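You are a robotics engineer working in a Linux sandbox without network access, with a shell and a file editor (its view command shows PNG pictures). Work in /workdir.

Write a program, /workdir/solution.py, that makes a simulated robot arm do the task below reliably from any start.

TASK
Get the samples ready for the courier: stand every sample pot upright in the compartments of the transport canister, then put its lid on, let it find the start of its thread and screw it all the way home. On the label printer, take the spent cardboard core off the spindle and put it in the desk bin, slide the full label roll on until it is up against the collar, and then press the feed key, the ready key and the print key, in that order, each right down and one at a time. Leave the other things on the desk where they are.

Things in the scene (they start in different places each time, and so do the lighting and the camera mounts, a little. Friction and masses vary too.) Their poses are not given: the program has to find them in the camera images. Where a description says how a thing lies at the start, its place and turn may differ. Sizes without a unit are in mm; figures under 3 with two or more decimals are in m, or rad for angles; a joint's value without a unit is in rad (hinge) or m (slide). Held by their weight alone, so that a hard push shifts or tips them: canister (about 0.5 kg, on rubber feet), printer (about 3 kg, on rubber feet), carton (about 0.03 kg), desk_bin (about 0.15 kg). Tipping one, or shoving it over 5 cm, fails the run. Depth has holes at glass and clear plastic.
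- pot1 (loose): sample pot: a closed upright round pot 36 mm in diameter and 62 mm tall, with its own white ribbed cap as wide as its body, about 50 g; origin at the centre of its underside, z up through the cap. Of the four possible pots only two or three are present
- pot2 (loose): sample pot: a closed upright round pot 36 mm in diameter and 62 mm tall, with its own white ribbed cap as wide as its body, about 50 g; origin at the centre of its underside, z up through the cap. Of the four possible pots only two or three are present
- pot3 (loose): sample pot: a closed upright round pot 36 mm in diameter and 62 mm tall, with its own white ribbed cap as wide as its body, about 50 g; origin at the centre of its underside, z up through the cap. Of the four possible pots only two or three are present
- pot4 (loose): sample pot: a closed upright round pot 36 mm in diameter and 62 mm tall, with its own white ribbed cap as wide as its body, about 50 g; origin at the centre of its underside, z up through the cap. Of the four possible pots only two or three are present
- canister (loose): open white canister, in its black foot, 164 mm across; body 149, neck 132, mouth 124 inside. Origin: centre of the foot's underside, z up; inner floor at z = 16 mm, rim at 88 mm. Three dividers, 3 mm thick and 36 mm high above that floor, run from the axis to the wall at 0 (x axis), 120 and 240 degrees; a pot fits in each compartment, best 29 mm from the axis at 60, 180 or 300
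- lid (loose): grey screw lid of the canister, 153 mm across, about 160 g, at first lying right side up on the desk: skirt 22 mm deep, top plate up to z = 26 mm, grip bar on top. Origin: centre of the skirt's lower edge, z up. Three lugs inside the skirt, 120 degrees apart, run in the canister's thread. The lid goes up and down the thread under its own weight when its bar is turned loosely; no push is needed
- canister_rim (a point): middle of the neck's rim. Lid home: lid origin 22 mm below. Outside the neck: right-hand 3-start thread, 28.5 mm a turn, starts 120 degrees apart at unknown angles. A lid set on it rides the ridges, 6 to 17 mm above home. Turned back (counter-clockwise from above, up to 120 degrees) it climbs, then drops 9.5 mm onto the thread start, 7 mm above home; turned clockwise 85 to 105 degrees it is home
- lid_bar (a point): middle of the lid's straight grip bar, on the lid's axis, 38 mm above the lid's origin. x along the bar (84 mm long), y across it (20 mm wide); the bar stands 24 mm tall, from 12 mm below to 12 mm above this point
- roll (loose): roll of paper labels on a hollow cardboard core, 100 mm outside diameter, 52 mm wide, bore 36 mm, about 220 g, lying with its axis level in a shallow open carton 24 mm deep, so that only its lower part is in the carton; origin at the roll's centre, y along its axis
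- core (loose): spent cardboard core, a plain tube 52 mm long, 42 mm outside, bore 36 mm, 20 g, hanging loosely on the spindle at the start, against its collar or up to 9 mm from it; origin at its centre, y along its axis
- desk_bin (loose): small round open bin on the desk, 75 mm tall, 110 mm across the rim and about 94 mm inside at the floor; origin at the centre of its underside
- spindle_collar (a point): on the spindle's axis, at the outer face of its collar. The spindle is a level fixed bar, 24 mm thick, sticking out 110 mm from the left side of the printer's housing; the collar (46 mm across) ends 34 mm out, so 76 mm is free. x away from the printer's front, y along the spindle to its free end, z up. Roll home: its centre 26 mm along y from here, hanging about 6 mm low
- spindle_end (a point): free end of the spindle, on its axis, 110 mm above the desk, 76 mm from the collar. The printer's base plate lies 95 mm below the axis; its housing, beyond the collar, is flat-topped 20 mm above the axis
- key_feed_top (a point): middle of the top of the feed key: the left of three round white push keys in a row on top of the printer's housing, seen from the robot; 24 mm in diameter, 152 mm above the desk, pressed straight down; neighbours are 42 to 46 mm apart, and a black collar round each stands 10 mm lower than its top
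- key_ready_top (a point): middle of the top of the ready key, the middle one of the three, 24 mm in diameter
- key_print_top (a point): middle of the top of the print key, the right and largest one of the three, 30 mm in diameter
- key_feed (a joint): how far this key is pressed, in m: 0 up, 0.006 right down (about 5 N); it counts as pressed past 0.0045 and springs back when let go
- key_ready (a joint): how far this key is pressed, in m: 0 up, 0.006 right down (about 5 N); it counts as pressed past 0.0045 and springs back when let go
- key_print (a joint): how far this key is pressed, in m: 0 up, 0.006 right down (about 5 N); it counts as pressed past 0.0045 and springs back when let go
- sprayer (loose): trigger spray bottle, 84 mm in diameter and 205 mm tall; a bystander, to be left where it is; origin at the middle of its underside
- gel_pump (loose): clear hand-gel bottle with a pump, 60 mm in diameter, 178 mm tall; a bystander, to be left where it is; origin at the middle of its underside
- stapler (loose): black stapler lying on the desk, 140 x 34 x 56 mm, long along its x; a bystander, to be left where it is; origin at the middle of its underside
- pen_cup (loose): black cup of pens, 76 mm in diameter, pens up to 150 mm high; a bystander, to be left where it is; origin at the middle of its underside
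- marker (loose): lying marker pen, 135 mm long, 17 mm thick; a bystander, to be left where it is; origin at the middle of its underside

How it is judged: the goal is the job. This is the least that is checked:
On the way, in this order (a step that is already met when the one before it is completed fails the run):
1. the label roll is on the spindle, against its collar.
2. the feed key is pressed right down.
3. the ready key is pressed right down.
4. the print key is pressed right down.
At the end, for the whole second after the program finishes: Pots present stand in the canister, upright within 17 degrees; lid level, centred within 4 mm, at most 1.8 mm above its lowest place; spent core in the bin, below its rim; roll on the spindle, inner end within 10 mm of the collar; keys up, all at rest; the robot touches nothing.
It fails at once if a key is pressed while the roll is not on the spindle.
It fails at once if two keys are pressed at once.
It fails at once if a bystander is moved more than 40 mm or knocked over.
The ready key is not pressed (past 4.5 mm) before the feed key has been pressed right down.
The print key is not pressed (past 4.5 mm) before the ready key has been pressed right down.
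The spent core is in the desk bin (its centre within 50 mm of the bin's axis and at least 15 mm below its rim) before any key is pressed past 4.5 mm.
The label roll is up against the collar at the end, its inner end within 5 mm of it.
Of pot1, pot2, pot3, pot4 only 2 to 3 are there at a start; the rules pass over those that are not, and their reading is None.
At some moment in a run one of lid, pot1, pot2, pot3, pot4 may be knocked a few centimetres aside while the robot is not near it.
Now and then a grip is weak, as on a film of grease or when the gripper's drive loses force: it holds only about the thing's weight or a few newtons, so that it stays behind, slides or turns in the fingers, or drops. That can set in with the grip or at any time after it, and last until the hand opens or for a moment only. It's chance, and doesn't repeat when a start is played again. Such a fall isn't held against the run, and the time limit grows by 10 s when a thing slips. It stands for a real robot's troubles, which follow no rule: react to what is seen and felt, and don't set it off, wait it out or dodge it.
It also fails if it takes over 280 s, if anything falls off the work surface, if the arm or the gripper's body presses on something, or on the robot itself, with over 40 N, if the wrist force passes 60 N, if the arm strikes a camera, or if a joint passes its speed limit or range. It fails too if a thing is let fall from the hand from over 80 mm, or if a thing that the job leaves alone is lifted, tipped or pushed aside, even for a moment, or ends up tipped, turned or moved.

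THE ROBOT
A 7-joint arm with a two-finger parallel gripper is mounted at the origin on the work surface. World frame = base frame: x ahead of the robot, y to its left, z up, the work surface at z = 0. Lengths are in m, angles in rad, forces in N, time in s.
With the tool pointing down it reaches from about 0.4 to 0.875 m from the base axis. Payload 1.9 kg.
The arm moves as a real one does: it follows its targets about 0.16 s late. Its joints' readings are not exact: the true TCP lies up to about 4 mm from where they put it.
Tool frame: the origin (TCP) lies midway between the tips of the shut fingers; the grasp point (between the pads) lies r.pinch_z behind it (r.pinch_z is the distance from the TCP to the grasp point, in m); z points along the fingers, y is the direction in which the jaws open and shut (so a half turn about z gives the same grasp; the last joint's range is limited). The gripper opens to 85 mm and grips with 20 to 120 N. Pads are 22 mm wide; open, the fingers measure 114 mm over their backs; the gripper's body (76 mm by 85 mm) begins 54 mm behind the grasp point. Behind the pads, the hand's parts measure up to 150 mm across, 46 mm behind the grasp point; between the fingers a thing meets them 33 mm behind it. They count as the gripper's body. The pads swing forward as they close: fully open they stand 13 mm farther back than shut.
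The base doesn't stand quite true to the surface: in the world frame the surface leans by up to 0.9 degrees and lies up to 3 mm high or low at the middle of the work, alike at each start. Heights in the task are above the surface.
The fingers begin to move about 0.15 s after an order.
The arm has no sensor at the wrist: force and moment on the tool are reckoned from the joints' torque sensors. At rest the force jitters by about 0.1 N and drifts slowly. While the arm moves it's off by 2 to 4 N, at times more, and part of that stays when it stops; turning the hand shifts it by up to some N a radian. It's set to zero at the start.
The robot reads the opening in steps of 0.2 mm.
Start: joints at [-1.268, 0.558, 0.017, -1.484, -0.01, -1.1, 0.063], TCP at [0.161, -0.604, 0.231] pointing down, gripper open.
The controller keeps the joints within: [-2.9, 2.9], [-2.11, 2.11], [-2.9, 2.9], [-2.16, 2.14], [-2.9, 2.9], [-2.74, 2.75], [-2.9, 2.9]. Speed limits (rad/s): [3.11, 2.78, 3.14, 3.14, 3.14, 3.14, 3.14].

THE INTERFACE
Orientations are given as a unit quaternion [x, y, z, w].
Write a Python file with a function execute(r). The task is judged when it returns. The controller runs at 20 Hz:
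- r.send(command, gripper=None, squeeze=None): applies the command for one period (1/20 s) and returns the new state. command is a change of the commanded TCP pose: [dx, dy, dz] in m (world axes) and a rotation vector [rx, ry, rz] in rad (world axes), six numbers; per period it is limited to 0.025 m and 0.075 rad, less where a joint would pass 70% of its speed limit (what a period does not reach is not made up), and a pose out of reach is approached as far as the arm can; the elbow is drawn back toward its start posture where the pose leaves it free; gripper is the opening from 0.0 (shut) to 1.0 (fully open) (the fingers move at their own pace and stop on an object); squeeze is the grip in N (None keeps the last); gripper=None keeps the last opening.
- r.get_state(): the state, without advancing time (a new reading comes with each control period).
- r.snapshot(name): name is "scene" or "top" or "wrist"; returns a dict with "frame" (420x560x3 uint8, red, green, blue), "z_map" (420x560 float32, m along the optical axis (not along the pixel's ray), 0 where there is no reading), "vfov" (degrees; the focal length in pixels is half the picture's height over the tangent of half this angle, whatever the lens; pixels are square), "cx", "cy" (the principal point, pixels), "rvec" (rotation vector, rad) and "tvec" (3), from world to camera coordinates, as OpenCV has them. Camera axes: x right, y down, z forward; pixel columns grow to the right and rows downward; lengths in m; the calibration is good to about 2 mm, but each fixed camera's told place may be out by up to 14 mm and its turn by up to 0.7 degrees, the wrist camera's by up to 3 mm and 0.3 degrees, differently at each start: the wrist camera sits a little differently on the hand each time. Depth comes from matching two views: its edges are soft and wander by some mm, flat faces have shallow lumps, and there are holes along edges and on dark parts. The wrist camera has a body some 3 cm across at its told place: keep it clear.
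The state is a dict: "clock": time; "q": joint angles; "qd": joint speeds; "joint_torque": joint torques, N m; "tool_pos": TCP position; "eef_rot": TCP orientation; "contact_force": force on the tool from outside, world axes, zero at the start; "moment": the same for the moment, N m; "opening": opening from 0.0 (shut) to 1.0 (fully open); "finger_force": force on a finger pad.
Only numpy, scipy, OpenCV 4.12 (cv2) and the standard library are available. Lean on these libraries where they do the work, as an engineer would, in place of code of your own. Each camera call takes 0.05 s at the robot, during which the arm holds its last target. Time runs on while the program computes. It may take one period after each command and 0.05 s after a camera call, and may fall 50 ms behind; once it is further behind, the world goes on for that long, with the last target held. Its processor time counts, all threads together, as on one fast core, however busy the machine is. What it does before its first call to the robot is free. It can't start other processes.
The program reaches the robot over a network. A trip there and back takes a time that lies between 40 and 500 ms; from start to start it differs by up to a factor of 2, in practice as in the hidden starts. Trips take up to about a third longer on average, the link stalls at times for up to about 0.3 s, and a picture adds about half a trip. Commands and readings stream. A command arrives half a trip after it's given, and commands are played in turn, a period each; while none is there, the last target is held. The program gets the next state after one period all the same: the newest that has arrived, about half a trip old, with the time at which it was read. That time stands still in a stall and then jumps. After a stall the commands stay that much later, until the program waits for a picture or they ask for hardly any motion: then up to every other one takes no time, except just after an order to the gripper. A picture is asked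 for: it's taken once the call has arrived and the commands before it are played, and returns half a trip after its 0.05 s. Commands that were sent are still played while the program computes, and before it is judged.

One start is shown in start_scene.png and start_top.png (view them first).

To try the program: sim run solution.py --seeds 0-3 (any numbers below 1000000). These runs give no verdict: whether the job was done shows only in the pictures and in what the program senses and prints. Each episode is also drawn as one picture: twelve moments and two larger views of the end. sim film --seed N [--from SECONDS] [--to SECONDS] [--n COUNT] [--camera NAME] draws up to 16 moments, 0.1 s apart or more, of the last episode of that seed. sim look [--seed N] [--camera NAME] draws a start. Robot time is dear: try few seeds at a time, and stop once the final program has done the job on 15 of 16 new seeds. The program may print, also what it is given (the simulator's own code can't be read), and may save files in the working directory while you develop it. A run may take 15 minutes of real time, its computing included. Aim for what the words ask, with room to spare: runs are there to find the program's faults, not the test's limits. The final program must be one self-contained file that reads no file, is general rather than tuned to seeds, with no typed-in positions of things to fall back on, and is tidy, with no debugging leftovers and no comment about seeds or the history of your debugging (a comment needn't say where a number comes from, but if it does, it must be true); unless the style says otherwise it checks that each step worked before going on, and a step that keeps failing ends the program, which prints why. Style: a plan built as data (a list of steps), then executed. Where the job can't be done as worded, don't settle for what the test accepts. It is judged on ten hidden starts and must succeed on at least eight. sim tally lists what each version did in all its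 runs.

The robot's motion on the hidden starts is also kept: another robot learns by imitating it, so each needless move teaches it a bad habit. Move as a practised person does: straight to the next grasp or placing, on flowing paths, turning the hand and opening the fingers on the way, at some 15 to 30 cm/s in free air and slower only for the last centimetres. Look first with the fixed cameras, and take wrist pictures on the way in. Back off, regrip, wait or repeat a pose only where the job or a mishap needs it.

View /workdir/start_scene.png

View /workdir/start_top.png

```bash
cd /workdir; ls -la; sim --help; sim run --help; sim look --help; sim film --help; nproc; free -g; python3 -c "import numpy,scipy,cv2;print(numpy.__version__,scipy.__version__,cv2.__version__)"; python3 -c "import matplotlib"
```

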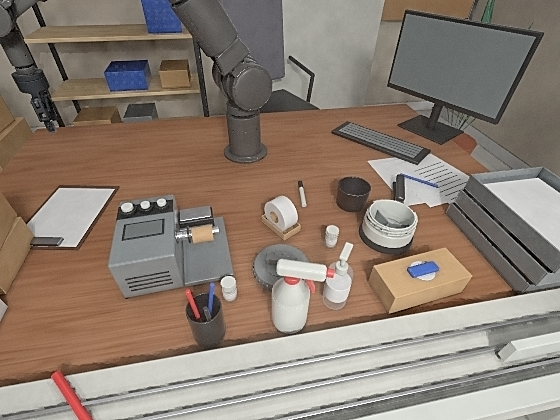

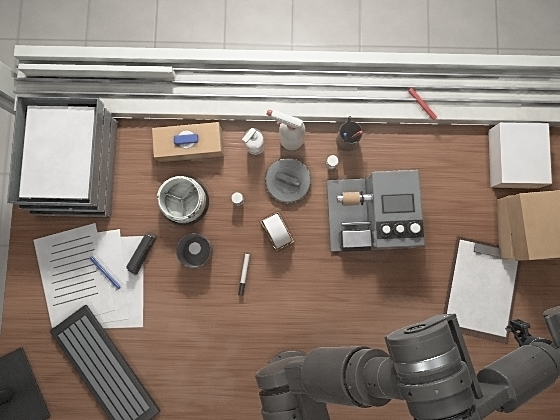

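```text
total 712
drwxr-xr-x  3 agent agent   4096 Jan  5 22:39 .
drwxr-xr-x 23 root  root    4096 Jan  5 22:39 ..
drwxr-xr-x  2 agent agent   4096 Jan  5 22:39 pics
-rw-r--r--  1 agent agent 374217 Jan  1  1970 start_scene.png
-rw-r--r--  1 agent agent 338821 Jan  1  1970 start_top.png
usage: sim [-h] {run,look,film,tally} ...

positional arguments:
  {run,look,film,tally}

options:
  -h, --help            show this help message and exit
usage: sim run [-h] [--seeds SEEDS] [--film] program

positional arguments:
  program

options:
  -h, --help     show this help message and exit
  --seeds SEEDS
  --film
usage: sim look [-h] [--seed SEED] [--camera CAMERA]

options:
  -h, --help       show this help message and exit
  --seed SEED
  --camera CAMERA
usage: sim film [-h] [--seed SEED] [--from START] [--to STOP] [--n N]
                [--camera CAMERA]

options:
  -h, --help       show this help message and exit
  --seed SEED
  --from START
  --to STOP
  --n N
  --camera CAMERA
4
               total        used        free      shared  buff/cache   available
Mem:               7           0           7           0           0           7
Swap:              0           0           0
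2.3.5 1.16.1 4.12.0
Traceback (most recent call last):
  File "<string>", line 1, in <module>
    import matplotlib
ModuleNotFoundError: No module named 'matplotlib'
```

```bash
cd /workdir; mkdir -p data; cat > probe.py <<'E'
import numpy as np, pickle, time, os
def execute(r):
    s=r.get_state(); print(s, r.pinch_z, [a for a in dir(r) if not a.startswith('_')])
    d={'state':s}
    for n in ('top','scene','wrist'):
        d[n]=r.snapshot(n); print(n, r.get_state()['clock'], {k:v for k,v in d[n].items() if k not in('frame','z_map')})
    d['top2']=r.snapshot('top')
    i=0
    while True:
        try:
            f=open('data/start_%d.pkl'%i,'xb'); break
        except FileExistsError: i+=1
    pickle.dump(d,f); f.close(); print('saved',i)
E
time sim run probe.py --seeds 0-1; ls data pics
```

```text
seed 0: ran (2.04 s)
  peaks (forces smoothed over 0.04 s; joint_speed as a share of its limit): {'wrist_N': 0.11, 'joint_speed': 0.0}
  printed:
    {'clock': 0.0, 'q': array([-1.26782279,  0.55885877,  0.01742761, -1.48482059, -0.01020817,
           -1.09964322,  0.06263346]), 'qd': array([-0.00177316, -0.00208674, -0.00126829, -0.00083782,  0.0011513 ,
            0.00327448,  0.00024474]), 'joint_torque': array([ 1.03442682e-01, -7.68641554e+01, -2.41542951e+00,  1.49387780e+01,
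           -7.14260022e-01, -1.54820648e-02,  1.37083175e-02]), 'tool_pos': array([ 0.16053552, -0.60368129,  0.23041648]), 'eef_rot': array([ 7.92738296e-01, -6.09561576e-01, -6.37565220e-04, -5.21090741e-04]), 'contact_force': array([0., 0., 0.]), 'moment': array([-0.00203562, -0.00131672, -0.0030619 ]), 'finger_force': 0.0, 'opening': 1.0008196721311475} 0.0187 ['Unreachable', 'get_state', 'pinch_z', 'send', 'snapshot']
    top 0.1417 {'vfov': 47.62605076030485, 'cx': 288.58554823558194, 'cy': 208.49205104351017, 'rvec': array([ 2.1367387 , -2.16389582,  0.16028485]), 'tvec': array([0.02012343, 0.56056037, 1.49591264])}
    scene 0.3333 {'vfov': 67.97831078835084, 'cx': 276.46503740521257, 'cy': 212.44616448512278, 'rvec': array([ 1.88695362,  1.53305192, -0.65190869]), 'tvec': array([-0.13786497, -0.2736641 ,  1.31759408])}
    wrist 0.5083 {'vfov': 60.64241333452158, 'cx': 280.86130023043495, 'cy': 207.94226465547044, 'rvec': array([-0.39570262,  3.0335472 ,  0.50012743]), 'tvec': array([0.00968951, 0.55093555, 0.58092415])}
    saved 0
seed 1: ran (2.04 s)
  peaks (forces smoothed over 0.04 s; joint_speed as a share of its limit): {'wrist_N': 0.11, 'joint_speed': 0.0}
  printed:
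    {'clock': 0.0, 'q': array([-1.26780135,  0.55887842,  0.01739771, -1.48484193, -0.01020211,
           -1.09958651,  0.06259108]), 'qd': array([-0.00153029, -0.00146994,  0.00190042,  0.00059898,  0.00135978,
            0.0020138 ,  0.00072056]), 'joint_torque': array([ 1.05441178e-01, -7.68492847e+01, -2.40828062e+00,  1.49564799e+01,
           -7.01013379e-01, -9.77066910e-03,  1.34754821e-02]), 'tool_pos': array([ 0.16053511, -0.60368519,  0.23039824]), 'eef_rot': array([ 7.92749240e-01, -6.09547354e-01, -6.33947533e-04, -5.12661334e-04]), 'contact_force': array([0., 0., 0.]), 'moment': array([ 0.00302151, -0.00691308,  0.00204531]), 'finger_force': 0.0, 'opening': 1.0008196721311475} 0.0187 ['Unreachable', 'get_state', 'pinch_z', 'send', 'snapshot']
    top 0.1417 {'vfov': 47.62605076030485, 'cx': 288.58554823558194, 'cy': 208.49205104351017, 'rvec': array([ 2.12024218, -2.16324055,  0.15710919]), 'tvec': array([0.05181077, 0.54610468, 1.51002095])}
    scene 0.3333 {'vfov': 67.97831078835084, 'cx': 276.46503740521257, 'cy': 212.44616448512278, 'rvec': array([ 1.88896757,  1.47398557, -0.65030768]), 'tvec': array([-0.16796776, -0.27167393,  1.2974935 ])}
    wrist 0.5167 {'vfov': 60.64241333452158, 'cx': 280.86130023043495, 'cy': 207.94226465547044, 'rvec': array([-0.39570262,  3.0335472 ,  0.50012743]), 'tvec': array([0.00969081, 0.5509357 , 0.58092409])}
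    saved 1
2 run
data:
start_0.pkl
start_1.pkl

pics:

real	0m4.804s
user	0m0.021s
sys	0m0.008s
```

```bash
cd /workdir; sim run probe.py --seeds 2-13 | grep -E "^seed|saved|wrist 0" | cut -c1-40; cat > m.py <<'E'
import pickle,numpy as np,cv2
ims=[];ims2=[]
for i in range(12):
    d=pickle.load(open(f'data/start_{i}.pkl','rb'))
    ims.append(cv2.resize(d['top']['frame'][70:330,100:480,::-1],None,fx=1.6,fy=1.6,interpolation=cv2.INTER_CUBIC))
    ims2.append(d['scene']['frame'][:,:,::-1])
cv2.imwrite('pics/a.png',np.vstack([np.hstack(ims[i:i+3]) for i in range(0,12,3)]))
cv2.imwrite('pics/b.png',np.vstack([np.hstack(ims2[i:i+3]) for i in range(0,12,3)]))
E
python3 m.py
```

View /workdir/pics/a.png

View /workdir/pics/b.png

```text
seed 2: ran (2.0 s)
    wrist 0.4833 {'vfov': 60.64241333452
    saved 4
seed 3: ran (1.96 s)
    wrist 0.4583 {'vfov': 60.64241333452
    saved 3
seed 4: ran (1.99 s)
    wrist 0.4833 {'vfov': 60.64241333452
    saved 2
seed 5: ran (2.04 s)
    wrist 0.5083 {'vfov': 60.64241333452
    saved 5
seed 6: ran (2.16 s)
    wrist 0.5917 {'vfov': 60.64241333452
    saved 7
seed 7: ran (2.08 s)
    wrist 0.5333 {'vfov': 60.64241333452
    saved 8
seed 8: ran (2.26 s)
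    wrist 0.6583 {'vfov': 60.64241333452
    saved 6
seed 9: ran (2.23 s)
    wrist 0.6417 {'vfov': 60.64241333452
    saved 9
seed 10: ran (1.96 s)
    wrist 0.4583 {'vfov': 60.64241333452
    saved 10
seed 11: ran (1.96 s)
    wrist 0.4583 {'vfov': 60.64241333452
    saved 11
seed 12: ran (2.24 s)
    wrist 0.65 {'vfov': 60.6424133345215
    saved 12
seed 13: ran (2.23 s)
    wrist 0.6417 {'vfov': 60.64241333452
    saved 13
```

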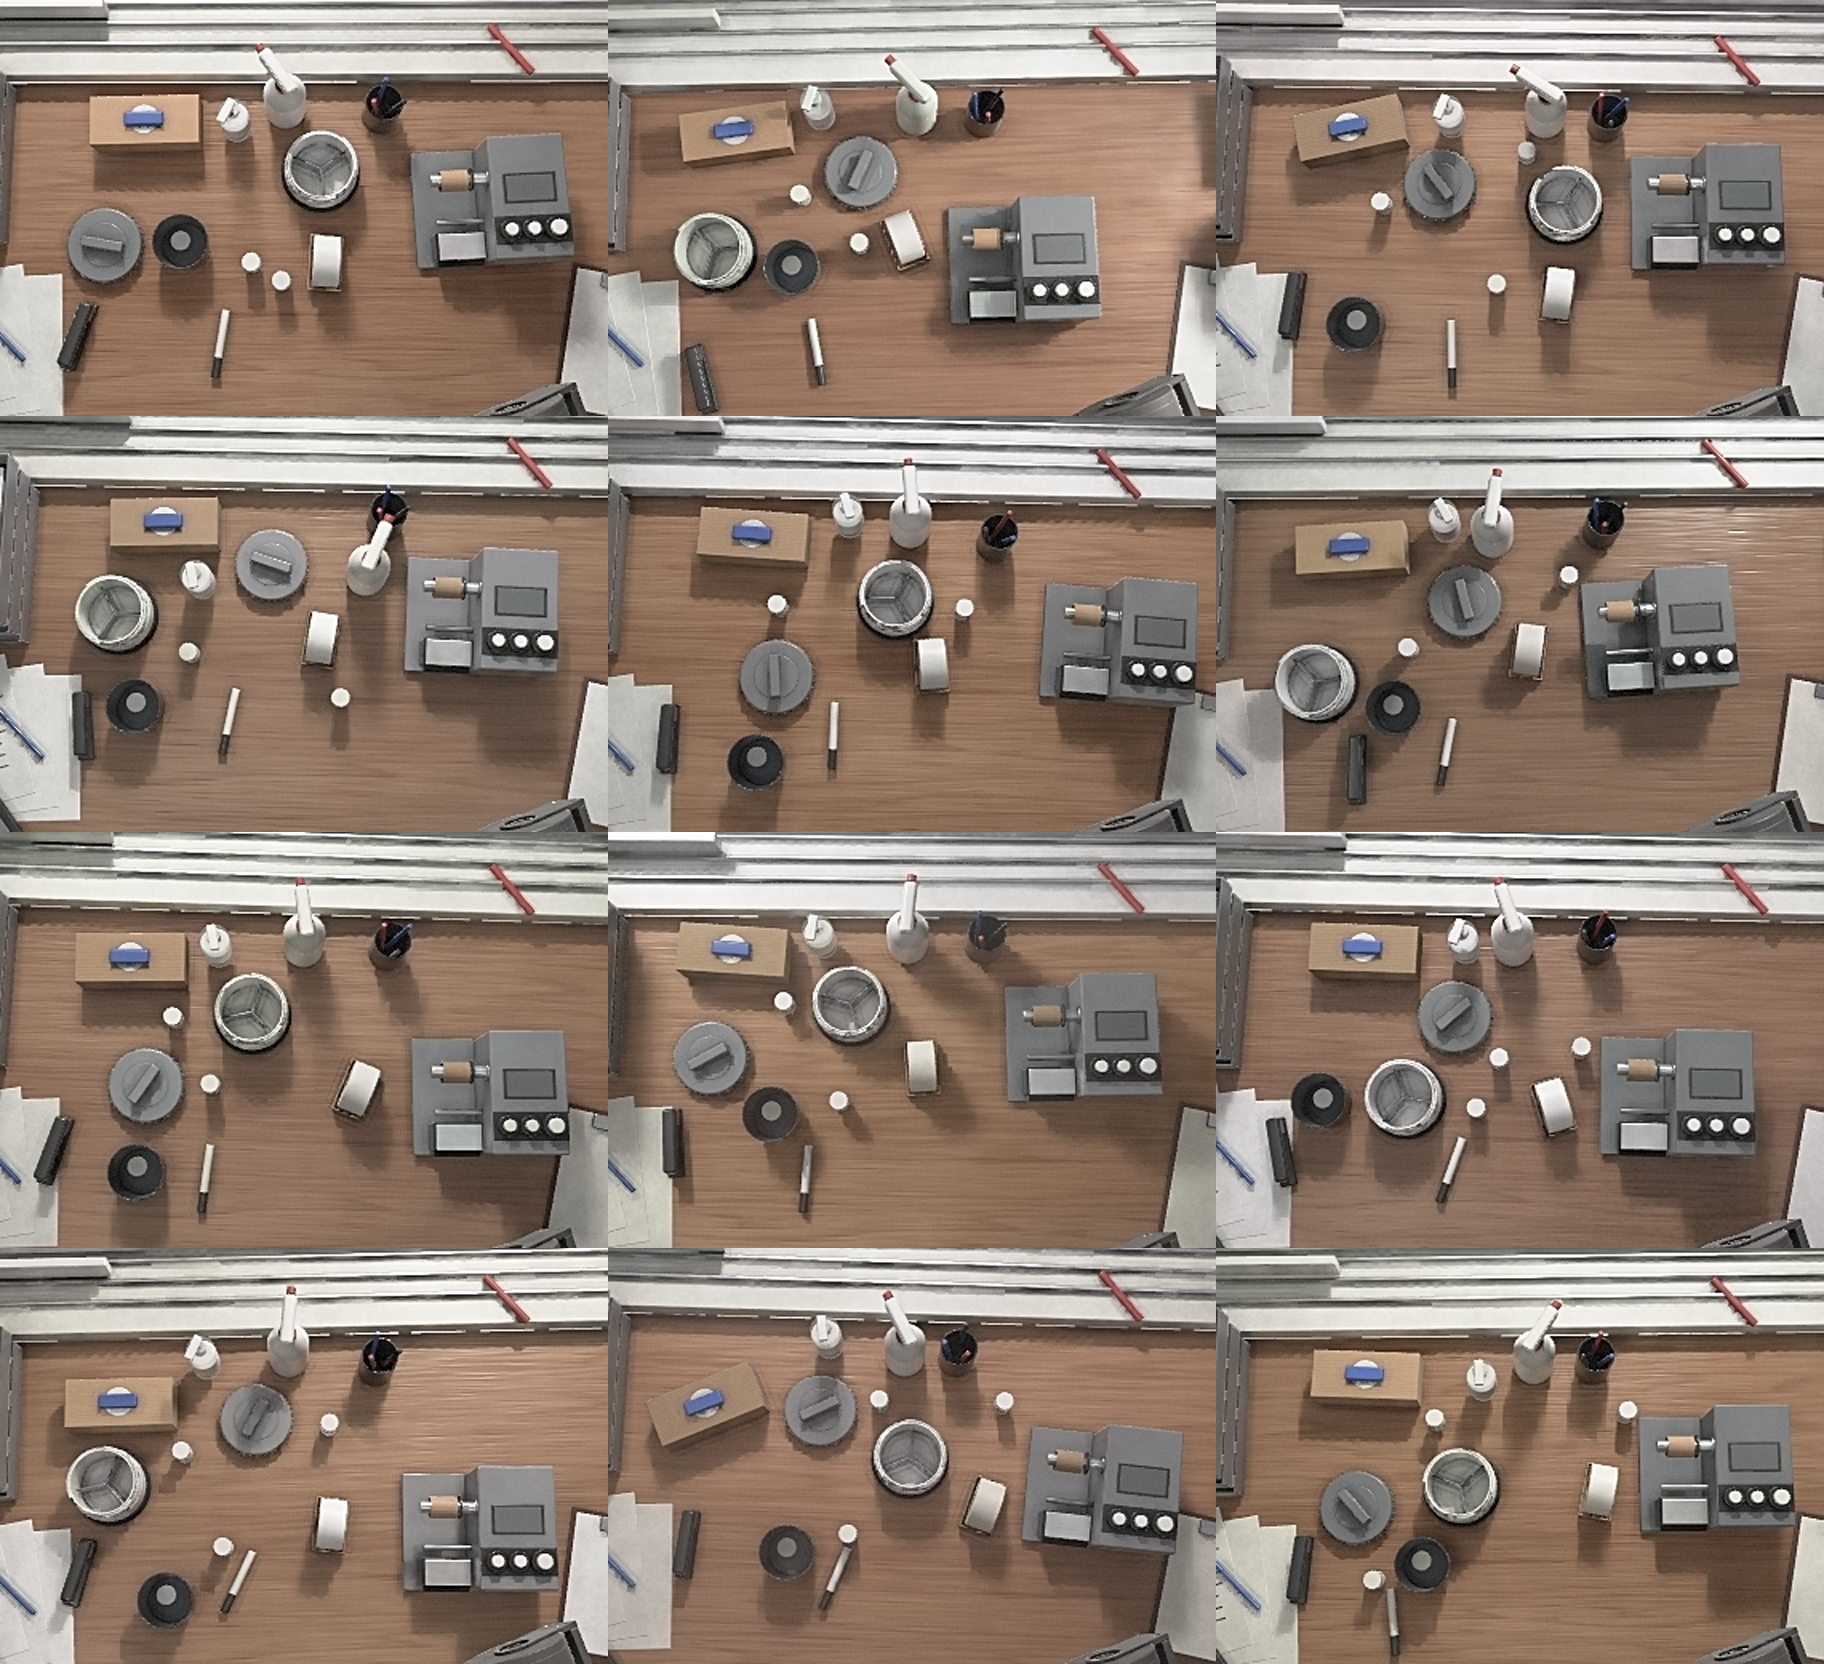

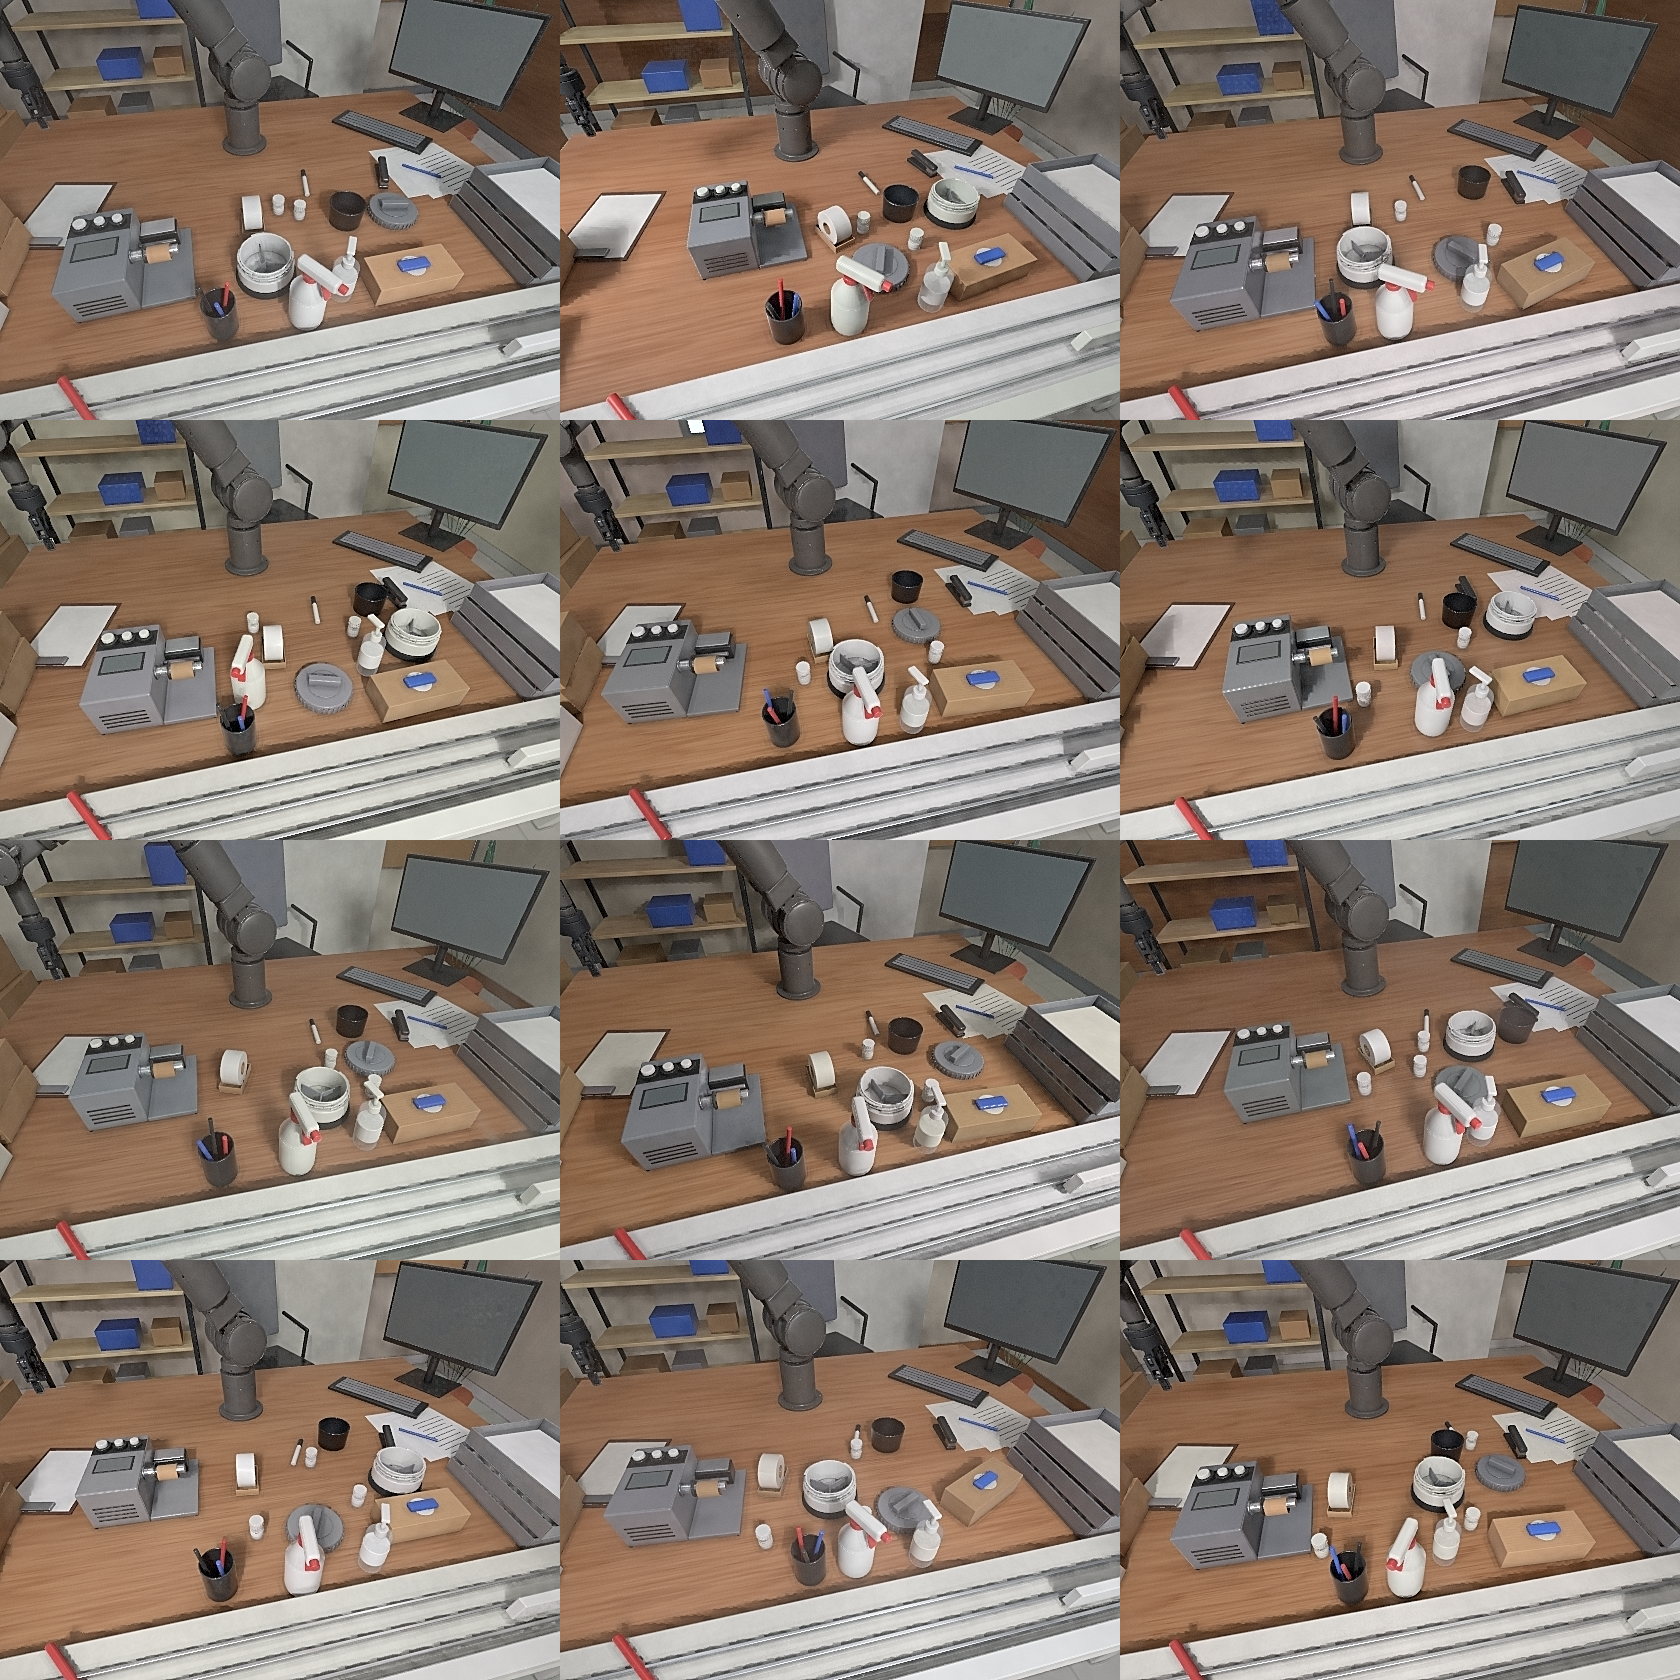

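```bash
cd /workdir; cat > u.py <<'E'
import pickle,numpy as np,cv2
from scipy.spatial.transform import Rotation as Rot
np.set_printoptions(precision=4,suppress=True,linewidth=160)
def cloud(s):
    z=s['z_map'];f=210/np.tan(np.radians(s['vfov'])/2)
    v,u=np.mgrid[:420,:560]
    P=np.stack([(u-s['cx'])/f*z,(v-s['cy'])/f*z,z],-1)
    R=Rot.from_rotvec(s['rvec']).as_matrix()
    return (P-s['tvec'])@R
def col(h,ok,lo=-.01,hi=.16):
    im=cv2.applyColorMap(np.clip((h-lo)/(hi-lo)*255,0,255).astype(np.uint8),cv2.COLORMAP_TURBO); im[~ok]=0; return im
E
cat > m.py <<'E'
from u import *
for i in range(14):
    d=pickle.load(open(f'data/start_{i}.pkl','rb'))
    o=[]
    for n in('top','scene'):
        s=d[n];P=cloud(s);m=(s['z_map']>0)&(abs(P[...,2])<.03)&(P[...,0]>.2)&(P[...,0]<.85)&(abs(P[...,1])<.5)
        p=P[m]
        for k in range(4):
            A=np.c_[p[:,0]-.6,p[:,1],np.ones(len(p))];c=np.linalg.lstsq(A,p[:,2],rcond=None)[0];e=p[:,2]-A@c;p=p[abs(e)<2.5*e.std()]
        R=Rot.from_rotvec(s['rvec']).as_matrix()
        o+=[c,round(e.std(),4),-R.T@s['tvec']]
    print(i,*o)
d=pickle.load(open(f'data/start_3.pkl','rb'))
s=d['wrist'];R=Rot.from_rotvec(s['rvec']).as_matrix();T=Rot.from_quat(d['state']['eef_rot']).as_matrix()
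print(T,T.T@R.T,T.T@(-R.T@s['tvec']-d['state']['tool_pos']))
s=d['top'];P=cloud(s)
a=cv2.resize(col(P[...,2],s['z_map']>0)[80:320,120:480],None,fx=4,fy=4,interpolation=0)
b=cv2.resize(s['frame'][80:320,120:480,::-1],None,fx=4,fy=4,interpolation=cv2.INTER_CUBIC)
cv2.imwrite('pics/a.png',np.vstack([a,b]))
s=d['wrist'];P=cloud(s)
cv2.imwrite('pics/b.png',np.hstack([s['frame'][...,::-1],col(P[...,2],s['z_map']>0)]))
E
python3 m.py
```

View /workdir/pics/a.png

View /workdir/pics/b.png

```text
0 [-0.0011 -0.0028  0.0031] 0.0043 [0.3427 0.024  1.5603] [-0.0068  0.0039  0.0117] 0.0018 [ 1.1459 -0.1043  0.7113]
1 [-0.0027  0.0059 -0.0059] 0.0046 [0.3152 0.0377 1.5749] [ 0.0022  0.0024 -0.0075] 0.0022 [ 1.1522 -0.1236  0.6654]
2 [-0.0022 -0.0048 -0.0175] 0.0051 [0.3179 0.0234 1.5749] [-0.005  -0.004   0.0094] 0.0018 [ 1.1612 -0.0828  0.6974]
3 [-0.0021 -0.0122  0.0085] 0.0043 [0.3458 0.0346 1.5884] [ 0.0054 -0.0082 -0.0039] 0.0051 [ 1.1645 -0.1055  0.691 ]
4 [ 0.0054 -0.0028  0.0065] 0.0043 [0.3337 0.0509 1.5891] [ 0.0015  0.0066 -0.0052] 0.0027 [ 1.1627 -0.0918  0.6891]
5 [ 0.0004 -0.0037 -0.0079] 0.0048 [0.3294 0.0469 1.5648] [-0.0046 -0.0096  0.0012] 0.002 [ 1.1561 -0.1116  0.6939]
6 [ 0.0011 -0.0051  0.0069] 0.0043 [0.3512 0.0398 1.5775] [ 0.0071 -0.0126 -0.0071] 0.0026 [ 1.1838 -0.1005  0.6666]
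7 [ 0.0029 -0.0133  0.0098] 0.0043 [0.353  0.0229 1.573 ] [ 0.0058 -0.0026  0.0053] 0.0023 [ 1.1495 -0.1034  0.7027]
8 [ 0.0092 -0.0052  0.0083] 0.0043 [0.31  0.024 1.561] [-0.0062 -0.0009  0.0033] 0.0017 [ 1.138  -0.1151  0.6673]
9 [ 0.0027 -0.0048  0.0073] 0.0042 [0.3348 0.0389 1.5835] [0.0045 0.0042 0.0012] 0.0017 [ 1.1486 -0.0931  0.6802]
10 [-0.0015  0.0048 -0.0002] 0.0045 [0.3568 0.0207 1.5869] [0.0052 0.0006 0.0003] 0.002 [ 1.149  -0.0922  0.6932]
11 [-0.0062 -0.0048  0.0009] 0.0046 [0.322  0.0269 1.5888] [-0.0039 -0.0074 -0.0021] 0.0027 [ 1.1392 -0.0859  0.6902]
12 [ 0.008   0.003  -0.0081] 0.0048 [0.3348 0.0427 1.5687] [ 0.0115 -0.0103 -0.0088] 0.0052 [ 1.151  -0.092   0.6991]
13 [ 0.0115 -0.0023  0.0061] 0.0045 [0.3536 0.0351 1.5881] [ 0.0075 -0.0071  0.0014] 0.0039 [ 1.1662 -0.0971  0.6963]
[[ 0.2569 -0.9664 -0.0004]
 [-0.9664 -0.2569  0.0016]
 [-0.0016 -0.0001 -1.    ]] [[-0.0004 -0.9476 -0.3194]
 [ 1.     -0.0003 -0.0004]
 [ 0.0003 -0.3194  0.9476]] [ 0.0833 -0.0092 -0.1431]
```

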